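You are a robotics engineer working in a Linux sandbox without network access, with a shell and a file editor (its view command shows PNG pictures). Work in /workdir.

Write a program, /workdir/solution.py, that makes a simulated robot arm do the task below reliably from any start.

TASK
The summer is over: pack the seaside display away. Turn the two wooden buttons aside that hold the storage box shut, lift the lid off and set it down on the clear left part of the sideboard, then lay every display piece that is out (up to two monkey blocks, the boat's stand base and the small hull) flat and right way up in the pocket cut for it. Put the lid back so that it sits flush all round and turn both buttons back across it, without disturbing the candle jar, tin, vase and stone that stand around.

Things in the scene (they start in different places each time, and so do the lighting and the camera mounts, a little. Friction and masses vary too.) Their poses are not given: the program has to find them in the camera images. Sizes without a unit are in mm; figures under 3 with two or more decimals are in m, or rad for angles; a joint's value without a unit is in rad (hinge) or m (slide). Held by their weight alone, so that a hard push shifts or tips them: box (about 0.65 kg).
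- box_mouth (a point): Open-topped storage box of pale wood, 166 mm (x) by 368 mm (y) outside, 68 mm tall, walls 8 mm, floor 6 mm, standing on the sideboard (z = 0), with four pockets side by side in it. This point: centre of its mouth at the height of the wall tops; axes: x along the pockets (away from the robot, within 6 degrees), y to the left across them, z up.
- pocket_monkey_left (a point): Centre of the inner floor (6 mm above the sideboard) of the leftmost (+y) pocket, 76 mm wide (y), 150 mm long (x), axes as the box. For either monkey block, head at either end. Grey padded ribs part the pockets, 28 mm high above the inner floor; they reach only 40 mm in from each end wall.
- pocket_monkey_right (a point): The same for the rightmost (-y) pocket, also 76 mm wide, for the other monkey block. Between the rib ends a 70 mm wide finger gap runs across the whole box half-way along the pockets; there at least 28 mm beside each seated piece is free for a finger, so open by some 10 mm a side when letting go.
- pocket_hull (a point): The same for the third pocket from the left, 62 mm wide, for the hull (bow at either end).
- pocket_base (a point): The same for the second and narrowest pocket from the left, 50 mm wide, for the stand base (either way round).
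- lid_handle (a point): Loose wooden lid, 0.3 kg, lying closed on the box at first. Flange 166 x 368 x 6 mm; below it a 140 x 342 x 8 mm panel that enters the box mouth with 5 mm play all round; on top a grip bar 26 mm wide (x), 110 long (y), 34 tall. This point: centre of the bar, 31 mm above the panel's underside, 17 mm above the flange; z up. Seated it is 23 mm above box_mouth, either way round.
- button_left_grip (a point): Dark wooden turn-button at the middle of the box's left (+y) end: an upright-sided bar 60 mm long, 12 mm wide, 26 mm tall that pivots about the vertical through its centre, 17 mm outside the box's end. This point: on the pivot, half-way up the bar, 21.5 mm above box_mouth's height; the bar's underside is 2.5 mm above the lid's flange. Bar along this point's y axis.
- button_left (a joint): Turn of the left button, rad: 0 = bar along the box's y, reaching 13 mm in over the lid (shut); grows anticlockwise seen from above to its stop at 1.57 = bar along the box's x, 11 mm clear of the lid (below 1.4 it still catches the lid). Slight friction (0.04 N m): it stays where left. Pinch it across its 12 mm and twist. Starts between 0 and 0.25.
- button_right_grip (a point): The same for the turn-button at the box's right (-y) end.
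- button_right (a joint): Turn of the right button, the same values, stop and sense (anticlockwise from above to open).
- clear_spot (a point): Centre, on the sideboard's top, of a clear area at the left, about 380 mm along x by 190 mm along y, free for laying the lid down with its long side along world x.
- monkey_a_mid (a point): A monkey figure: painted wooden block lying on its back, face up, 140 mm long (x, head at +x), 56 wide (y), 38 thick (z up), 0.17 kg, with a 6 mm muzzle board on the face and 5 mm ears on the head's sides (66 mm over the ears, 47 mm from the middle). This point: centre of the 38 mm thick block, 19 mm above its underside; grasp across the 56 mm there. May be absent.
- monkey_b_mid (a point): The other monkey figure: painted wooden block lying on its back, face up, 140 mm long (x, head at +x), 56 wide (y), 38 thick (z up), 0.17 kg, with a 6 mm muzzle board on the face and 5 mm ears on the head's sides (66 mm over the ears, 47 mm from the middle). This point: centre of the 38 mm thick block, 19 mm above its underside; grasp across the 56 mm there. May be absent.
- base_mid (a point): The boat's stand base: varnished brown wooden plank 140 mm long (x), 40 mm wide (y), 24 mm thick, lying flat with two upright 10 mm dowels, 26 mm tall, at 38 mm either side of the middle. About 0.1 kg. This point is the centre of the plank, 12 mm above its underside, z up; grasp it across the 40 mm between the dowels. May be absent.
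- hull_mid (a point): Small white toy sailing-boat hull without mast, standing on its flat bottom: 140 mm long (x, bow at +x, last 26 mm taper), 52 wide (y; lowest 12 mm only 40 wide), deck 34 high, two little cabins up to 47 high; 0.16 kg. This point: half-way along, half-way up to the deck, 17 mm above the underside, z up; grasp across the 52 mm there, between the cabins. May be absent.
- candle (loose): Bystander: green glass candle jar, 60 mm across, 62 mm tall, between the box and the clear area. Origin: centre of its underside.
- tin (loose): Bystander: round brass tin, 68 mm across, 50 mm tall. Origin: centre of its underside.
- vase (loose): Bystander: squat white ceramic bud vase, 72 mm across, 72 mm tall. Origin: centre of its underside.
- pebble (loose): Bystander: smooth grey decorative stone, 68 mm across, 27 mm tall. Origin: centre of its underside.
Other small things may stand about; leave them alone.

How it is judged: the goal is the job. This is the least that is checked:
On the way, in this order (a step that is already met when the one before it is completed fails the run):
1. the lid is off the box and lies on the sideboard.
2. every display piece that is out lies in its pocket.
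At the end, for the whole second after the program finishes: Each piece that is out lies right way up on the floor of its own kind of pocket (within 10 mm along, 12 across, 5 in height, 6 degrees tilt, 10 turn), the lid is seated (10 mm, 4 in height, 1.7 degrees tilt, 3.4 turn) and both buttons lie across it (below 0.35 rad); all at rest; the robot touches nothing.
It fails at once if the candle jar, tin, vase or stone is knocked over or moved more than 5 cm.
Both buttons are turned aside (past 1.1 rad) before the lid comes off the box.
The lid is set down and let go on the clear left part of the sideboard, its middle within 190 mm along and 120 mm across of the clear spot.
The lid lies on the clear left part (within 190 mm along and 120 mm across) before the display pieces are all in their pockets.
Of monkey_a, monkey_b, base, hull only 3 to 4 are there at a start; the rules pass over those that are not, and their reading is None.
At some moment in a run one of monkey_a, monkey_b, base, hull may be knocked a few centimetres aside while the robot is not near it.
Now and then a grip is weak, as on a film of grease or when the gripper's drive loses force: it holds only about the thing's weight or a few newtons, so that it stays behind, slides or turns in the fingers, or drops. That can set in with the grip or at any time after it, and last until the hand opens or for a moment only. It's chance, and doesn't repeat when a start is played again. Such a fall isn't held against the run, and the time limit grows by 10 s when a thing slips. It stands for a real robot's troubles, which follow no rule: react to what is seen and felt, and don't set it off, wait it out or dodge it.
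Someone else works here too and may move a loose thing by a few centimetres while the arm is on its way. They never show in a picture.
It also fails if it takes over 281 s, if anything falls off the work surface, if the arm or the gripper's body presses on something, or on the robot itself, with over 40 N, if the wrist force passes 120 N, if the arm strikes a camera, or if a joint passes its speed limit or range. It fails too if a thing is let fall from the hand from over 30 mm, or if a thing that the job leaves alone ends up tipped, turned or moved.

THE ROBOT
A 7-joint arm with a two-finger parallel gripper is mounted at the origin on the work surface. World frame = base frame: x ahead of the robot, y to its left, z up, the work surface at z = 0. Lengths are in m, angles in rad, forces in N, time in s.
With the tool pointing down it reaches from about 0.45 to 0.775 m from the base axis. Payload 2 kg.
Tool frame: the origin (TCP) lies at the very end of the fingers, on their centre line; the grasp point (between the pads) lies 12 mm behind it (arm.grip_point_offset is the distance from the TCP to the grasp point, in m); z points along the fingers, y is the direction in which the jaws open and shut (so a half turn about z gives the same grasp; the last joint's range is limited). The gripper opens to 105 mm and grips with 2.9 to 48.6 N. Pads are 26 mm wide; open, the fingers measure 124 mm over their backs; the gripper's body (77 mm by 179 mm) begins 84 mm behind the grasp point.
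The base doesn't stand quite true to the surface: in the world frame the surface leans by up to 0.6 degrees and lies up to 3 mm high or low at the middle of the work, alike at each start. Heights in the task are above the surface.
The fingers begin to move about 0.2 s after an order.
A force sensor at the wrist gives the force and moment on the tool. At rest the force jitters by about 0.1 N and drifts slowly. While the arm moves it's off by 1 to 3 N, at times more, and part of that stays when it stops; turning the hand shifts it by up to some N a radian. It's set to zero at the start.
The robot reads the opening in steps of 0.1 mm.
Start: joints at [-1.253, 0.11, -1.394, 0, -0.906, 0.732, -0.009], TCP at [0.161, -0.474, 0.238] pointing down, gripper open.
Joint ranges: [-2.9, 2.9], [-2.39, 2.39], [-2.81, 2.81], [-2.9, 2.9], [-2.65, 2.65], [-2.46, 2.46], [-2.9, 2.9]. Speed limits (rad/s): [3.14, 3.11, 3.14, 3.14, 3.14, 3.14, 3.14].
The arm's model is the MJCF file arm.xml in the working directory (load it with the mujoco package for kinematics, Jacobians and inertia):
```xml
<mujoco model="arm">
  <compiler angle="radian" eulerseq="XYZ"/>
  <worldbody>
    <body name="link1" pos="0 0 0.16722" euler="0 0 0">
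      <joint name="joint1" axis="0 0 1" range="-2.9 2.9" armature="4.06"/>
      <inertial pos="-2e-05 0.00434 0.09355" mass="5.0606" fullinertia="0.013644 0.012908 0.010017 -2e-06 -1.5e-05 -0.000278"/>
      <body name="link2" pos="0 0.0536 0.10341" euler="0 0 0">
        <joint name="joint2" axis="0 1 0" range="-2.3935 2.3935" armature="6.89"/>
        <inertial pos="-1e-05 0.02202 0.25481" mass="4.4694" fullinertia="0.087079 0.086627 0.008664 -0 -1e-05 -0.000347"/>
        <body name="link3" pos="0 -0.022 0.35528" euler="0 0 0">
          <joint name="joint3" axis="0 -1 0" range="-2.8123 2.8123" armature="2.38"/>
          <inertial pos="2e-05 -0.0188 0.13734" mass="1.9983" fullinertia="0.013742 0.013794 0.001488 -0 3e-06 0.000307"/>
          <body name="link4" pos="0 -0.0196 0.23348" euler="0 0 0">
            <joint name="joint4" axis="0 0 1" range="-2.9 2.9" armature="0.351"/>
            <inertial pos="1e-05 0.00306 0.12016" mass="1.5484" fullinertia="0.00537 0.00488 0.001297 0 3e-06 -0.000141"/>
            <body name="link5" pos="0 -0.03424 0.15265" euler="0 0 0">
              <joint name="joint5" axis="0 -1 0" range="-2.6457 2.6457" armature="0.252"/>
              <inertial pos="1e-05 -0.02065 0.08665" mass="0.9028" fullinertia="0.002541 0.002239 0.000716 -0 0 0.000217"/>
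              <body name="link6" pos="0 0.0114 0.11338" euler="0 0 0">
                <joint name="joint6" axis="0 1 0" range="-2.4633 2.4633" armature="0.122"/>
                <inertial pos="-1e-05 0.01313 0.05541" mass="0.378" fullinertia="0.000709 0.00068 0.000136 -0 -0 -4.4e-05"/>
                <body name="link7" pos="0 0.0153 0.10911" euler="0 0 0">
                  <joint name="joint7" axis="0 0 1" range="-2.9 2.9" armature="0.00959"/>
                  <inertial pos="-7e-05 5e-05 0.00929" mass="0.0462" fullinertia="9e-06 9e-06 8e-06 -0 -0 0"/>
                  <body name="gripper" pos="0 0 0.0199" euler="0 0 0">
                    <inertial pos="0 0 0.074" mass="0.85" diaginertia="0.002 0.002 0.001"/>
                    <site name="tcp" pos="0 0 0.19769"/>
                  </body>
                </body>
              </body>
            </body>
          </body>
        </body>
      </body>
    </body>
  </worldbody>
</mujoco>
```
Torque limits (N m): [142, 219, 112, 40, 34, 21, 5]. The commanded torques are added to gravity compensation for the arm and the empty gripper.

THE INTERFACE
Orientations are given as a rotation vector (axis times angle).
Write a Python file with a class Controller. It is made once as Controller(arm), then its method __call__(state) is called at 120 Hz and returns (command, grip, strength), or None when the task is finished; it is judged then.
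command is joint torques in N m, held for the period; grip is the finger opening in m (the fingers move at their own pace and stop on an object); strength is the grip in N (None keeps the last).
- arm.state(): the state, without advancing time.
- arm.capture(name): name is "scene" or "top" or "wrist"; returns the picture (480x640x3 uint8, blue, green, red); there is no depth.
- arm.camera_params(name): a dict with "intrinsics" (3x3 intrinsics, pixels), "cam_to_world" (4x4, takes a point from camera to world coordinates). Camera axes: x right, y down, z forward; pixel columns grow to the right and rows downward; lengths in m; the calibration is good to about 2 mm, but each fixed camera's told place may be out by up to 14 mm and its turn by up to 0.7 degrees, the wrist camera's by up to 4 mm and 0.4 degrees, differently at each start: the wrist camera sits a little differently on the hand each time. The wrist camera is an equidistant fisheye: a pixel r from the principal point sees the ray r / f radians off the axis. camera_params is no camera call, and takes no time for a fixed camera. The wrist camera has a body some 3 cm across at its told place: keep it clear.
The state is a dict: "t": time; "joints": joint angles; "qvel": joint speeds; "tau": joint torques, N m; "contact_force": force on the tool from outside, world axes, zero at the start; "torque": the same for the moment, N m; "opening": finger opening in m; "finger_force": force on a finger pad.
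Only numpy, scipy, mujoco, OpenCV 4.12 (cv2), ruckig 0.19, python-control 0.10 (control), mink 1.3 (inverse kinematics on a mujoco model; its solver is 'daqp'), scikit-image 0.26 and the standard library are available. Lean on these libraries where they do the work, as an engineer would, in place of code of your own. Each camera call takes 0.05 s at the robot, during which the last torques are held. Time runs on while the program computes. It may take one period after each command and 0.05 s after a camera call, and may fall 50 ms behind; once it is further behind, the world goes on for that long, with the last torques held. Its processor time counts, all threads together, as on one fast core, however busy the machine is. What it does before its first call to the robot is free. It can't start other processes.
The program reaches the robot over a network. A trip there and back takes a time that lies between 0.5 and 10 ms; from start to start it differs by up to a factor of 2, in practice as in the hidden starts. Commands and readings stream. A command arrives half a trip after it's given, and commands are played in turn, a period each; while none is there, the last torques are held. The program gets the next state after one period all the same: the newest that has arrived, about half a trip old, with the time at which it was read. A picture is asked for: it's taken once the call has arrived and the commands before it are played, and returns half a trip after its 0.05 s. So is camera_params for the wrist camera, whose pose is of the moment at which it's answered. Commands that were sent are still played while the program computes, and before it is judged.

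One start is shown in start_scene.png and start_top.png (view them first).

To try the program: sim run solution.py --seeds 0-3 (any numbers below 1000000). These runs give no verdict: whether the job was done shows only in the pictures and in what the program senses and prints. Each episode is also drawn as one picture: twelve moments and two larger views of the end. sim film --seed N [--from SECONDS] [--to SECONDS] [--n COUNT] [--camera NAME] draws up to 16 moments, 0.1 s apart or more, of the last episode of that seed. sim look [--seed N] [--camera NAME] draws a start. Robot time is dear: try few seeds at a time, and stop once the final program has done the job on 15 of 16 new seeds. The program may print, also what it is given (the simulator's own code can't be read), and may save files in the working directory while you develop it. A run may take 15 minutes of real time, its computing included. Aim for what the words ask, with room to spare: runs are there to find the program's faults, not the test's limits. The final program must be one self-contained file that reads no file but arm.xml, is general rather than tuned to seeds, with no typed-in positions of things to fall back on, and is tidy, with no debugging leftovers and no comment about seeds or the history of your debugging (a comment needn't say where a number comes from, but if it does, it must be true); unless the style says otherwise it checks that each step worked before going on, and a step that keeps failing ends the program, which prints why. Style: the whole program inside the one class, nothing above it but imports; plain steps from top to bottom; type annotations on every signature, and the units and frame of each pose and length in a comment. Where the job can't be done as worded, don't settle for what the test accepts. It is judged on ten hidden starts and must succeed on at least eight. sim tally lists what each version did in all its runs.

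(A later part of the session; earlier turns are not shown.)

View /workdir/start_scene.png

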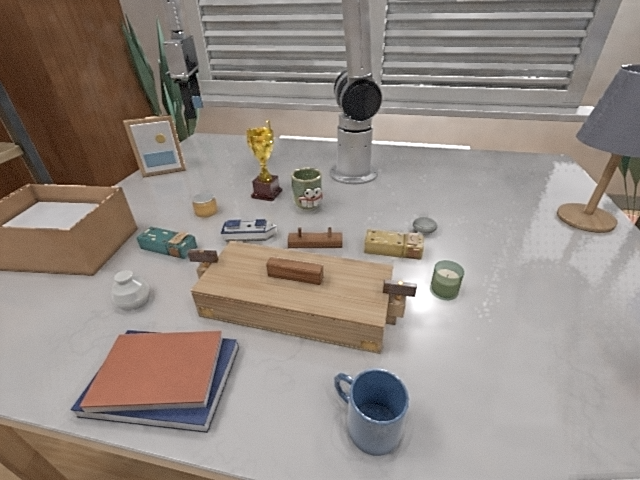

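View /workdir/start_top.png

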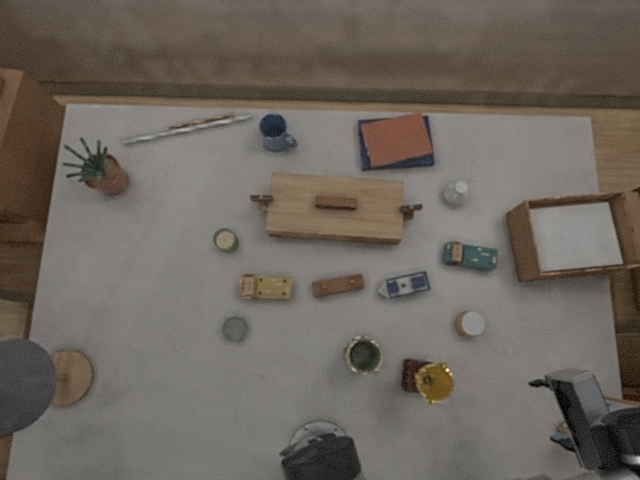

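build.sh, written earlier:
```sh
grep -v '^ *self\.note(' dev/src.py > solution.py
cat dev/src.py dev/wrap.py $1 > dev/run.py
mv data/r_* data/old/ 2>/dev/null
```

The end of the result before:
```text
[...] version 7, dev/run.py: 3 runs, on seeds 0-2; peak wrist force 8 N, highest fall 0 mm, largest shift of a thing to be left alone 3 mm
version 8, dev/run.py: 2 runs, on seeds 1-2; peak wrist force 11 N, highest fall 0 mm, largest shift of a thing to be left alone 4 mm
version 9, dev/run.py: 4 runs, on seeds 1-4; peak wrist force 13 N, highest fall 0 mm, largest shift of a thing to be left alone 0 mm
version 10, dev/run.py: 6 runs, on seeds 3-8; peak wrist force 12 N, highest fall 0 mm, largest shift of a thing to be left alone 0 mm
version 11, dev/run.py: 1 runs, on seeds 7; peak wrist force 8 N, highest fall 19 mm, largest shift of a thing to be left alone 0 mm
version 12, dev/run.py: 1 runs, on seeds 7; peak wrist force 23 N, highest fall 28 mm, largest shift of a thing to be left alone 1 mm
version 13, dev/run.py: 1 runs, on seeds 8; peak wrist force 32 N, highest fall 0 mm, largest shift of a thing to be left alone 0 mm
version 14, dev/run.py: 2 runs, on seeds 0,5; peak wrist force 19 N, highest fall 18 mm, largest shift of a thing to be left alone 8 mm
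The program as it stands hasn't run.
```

```bash
cd /workdir && ls data data/old | head -80; cat dev/show.py dev/build.sh; cat dev/drops.txt; ls data/old | grep 949
```

```text
data:
cal.pk
old
old0.pk
old1.pk
p0_scene.png
p0_top.png
p0_wrist.png
p1_17168661.pkl
p2_17447853.pkl
p2_17447864.pkl
p2_17447897.pkl

data/old:
r_034_136.pkl
r_034_136.txt
r_052_968.pkl
r_052_968.txt
r_623_979.pkl
r_623_979.txt
r_675_116.pkl
r_675_116.txt
r_702_973.pkl
r_702_973.txt
r_816_208.pkl
r_816_208.txt
r_860_247.pkl
r_860_247.txt
r_949_979.pkl
r_949_979.txt
r_981_084.pkl
r_981_084.txt
import sys,pickle,numpy as np,cv2
sys.path.insert(0,'.')
import solution; from ld import read
class A:
    def state(s): return dict(t=0,joints=np.array([-1.253,.11,-1.394,0,-.906,.732,-.009]))
def load(tag):
    D=read(tag) if not tag.startswith('old') else pickle.load(open(f'data/{tag}.pk','rb')); c=solution.Controller(A()); c.mount_error=D['mount']; return D,c
def view(c,D,i):
    s=D['shots'][i]; v=c.make_view(s['camera'],s['picture'],s['told'],s['hand']); v.picture=s['picture']; return v
def thing(c,n): return getattr(c,n) if hasattr(c,n) else [p for p in c.pieces if p.name==n][0]
def draw(c,im,v,th,P,z):
    m=c.match_edges(th,v,np.linalg.inv(v.pose)@P,1.5)
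    for u,n,w,o in zip(m.pixels,m.across,m.weights,m.offsets):
        p=((u-o*n)+.5)*z-.5; cv2.circle(im,tuple(np.round(p).astype(int).tolist()),1,(0,255,0) if abs(o)<.7 and w>.5 else (0,255,255) if abs(o)<1.5 and w>.5 else (0,0,255),-1)
if __name__=='__main__':
    D,c=load(sys.argv[1]); idx=[j for a in sys.argv[2].split(',') for j in (range(int(a.split('-')[0]),int(a.split('-')[-1])+1))]; z=float(sys.argv[3]) if len(sys.argv)>3 else 1; I=[]
    view(c,D,0); view(c,D,1)
    for i in idx:
        v=view(c,D,i); im=cv2.resize(cv2.convertScaleAbs(v.picture[:256] if v.fisheye else v.picture[100:356],alpha=1.25),None,fx=z,fy=z,interpolation=cv2.INTER_CUBIC)
        last={f[0][0]:f for f in sorted(D['fits'],key=lambda f:f[4]) if f[1][-1]==i}
        for n,f in last.items(): draw(c,im,v,thing(c,n),f[3],z)
        cv2.putText(im,f"#{i} {D['shots'][i]['t']:.0f}s",(4,im.shape[0]-8),0,.6,(0,255,255),2); I.append(im)
    n=int(3/z)
    while len(I)%n: I.append(I[0]*0)
    cv2.imwrite('m.png',np.vstack([np.hstack(I[i:i+n]) for i in range(0,len(I),n)]))
grep -v '^ *self\.note(' dev/src.py > solution.py
cat dev/src.py dev/wrap.py $1 > dev/run.py
mv data/r_* data/old/ 2>/dev/null
{'teal monkey':[(-.06,0,0)],'yellow monkey':[(-.13,0,.7)],'base':[(-.01,.02,.3)],'hull':[(-.085,0,0)],'lid':[(-.06,.225,.6),None,(-.03,.06,-1.2)]}
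r_949_979.pkl
r_949_979.txt
```

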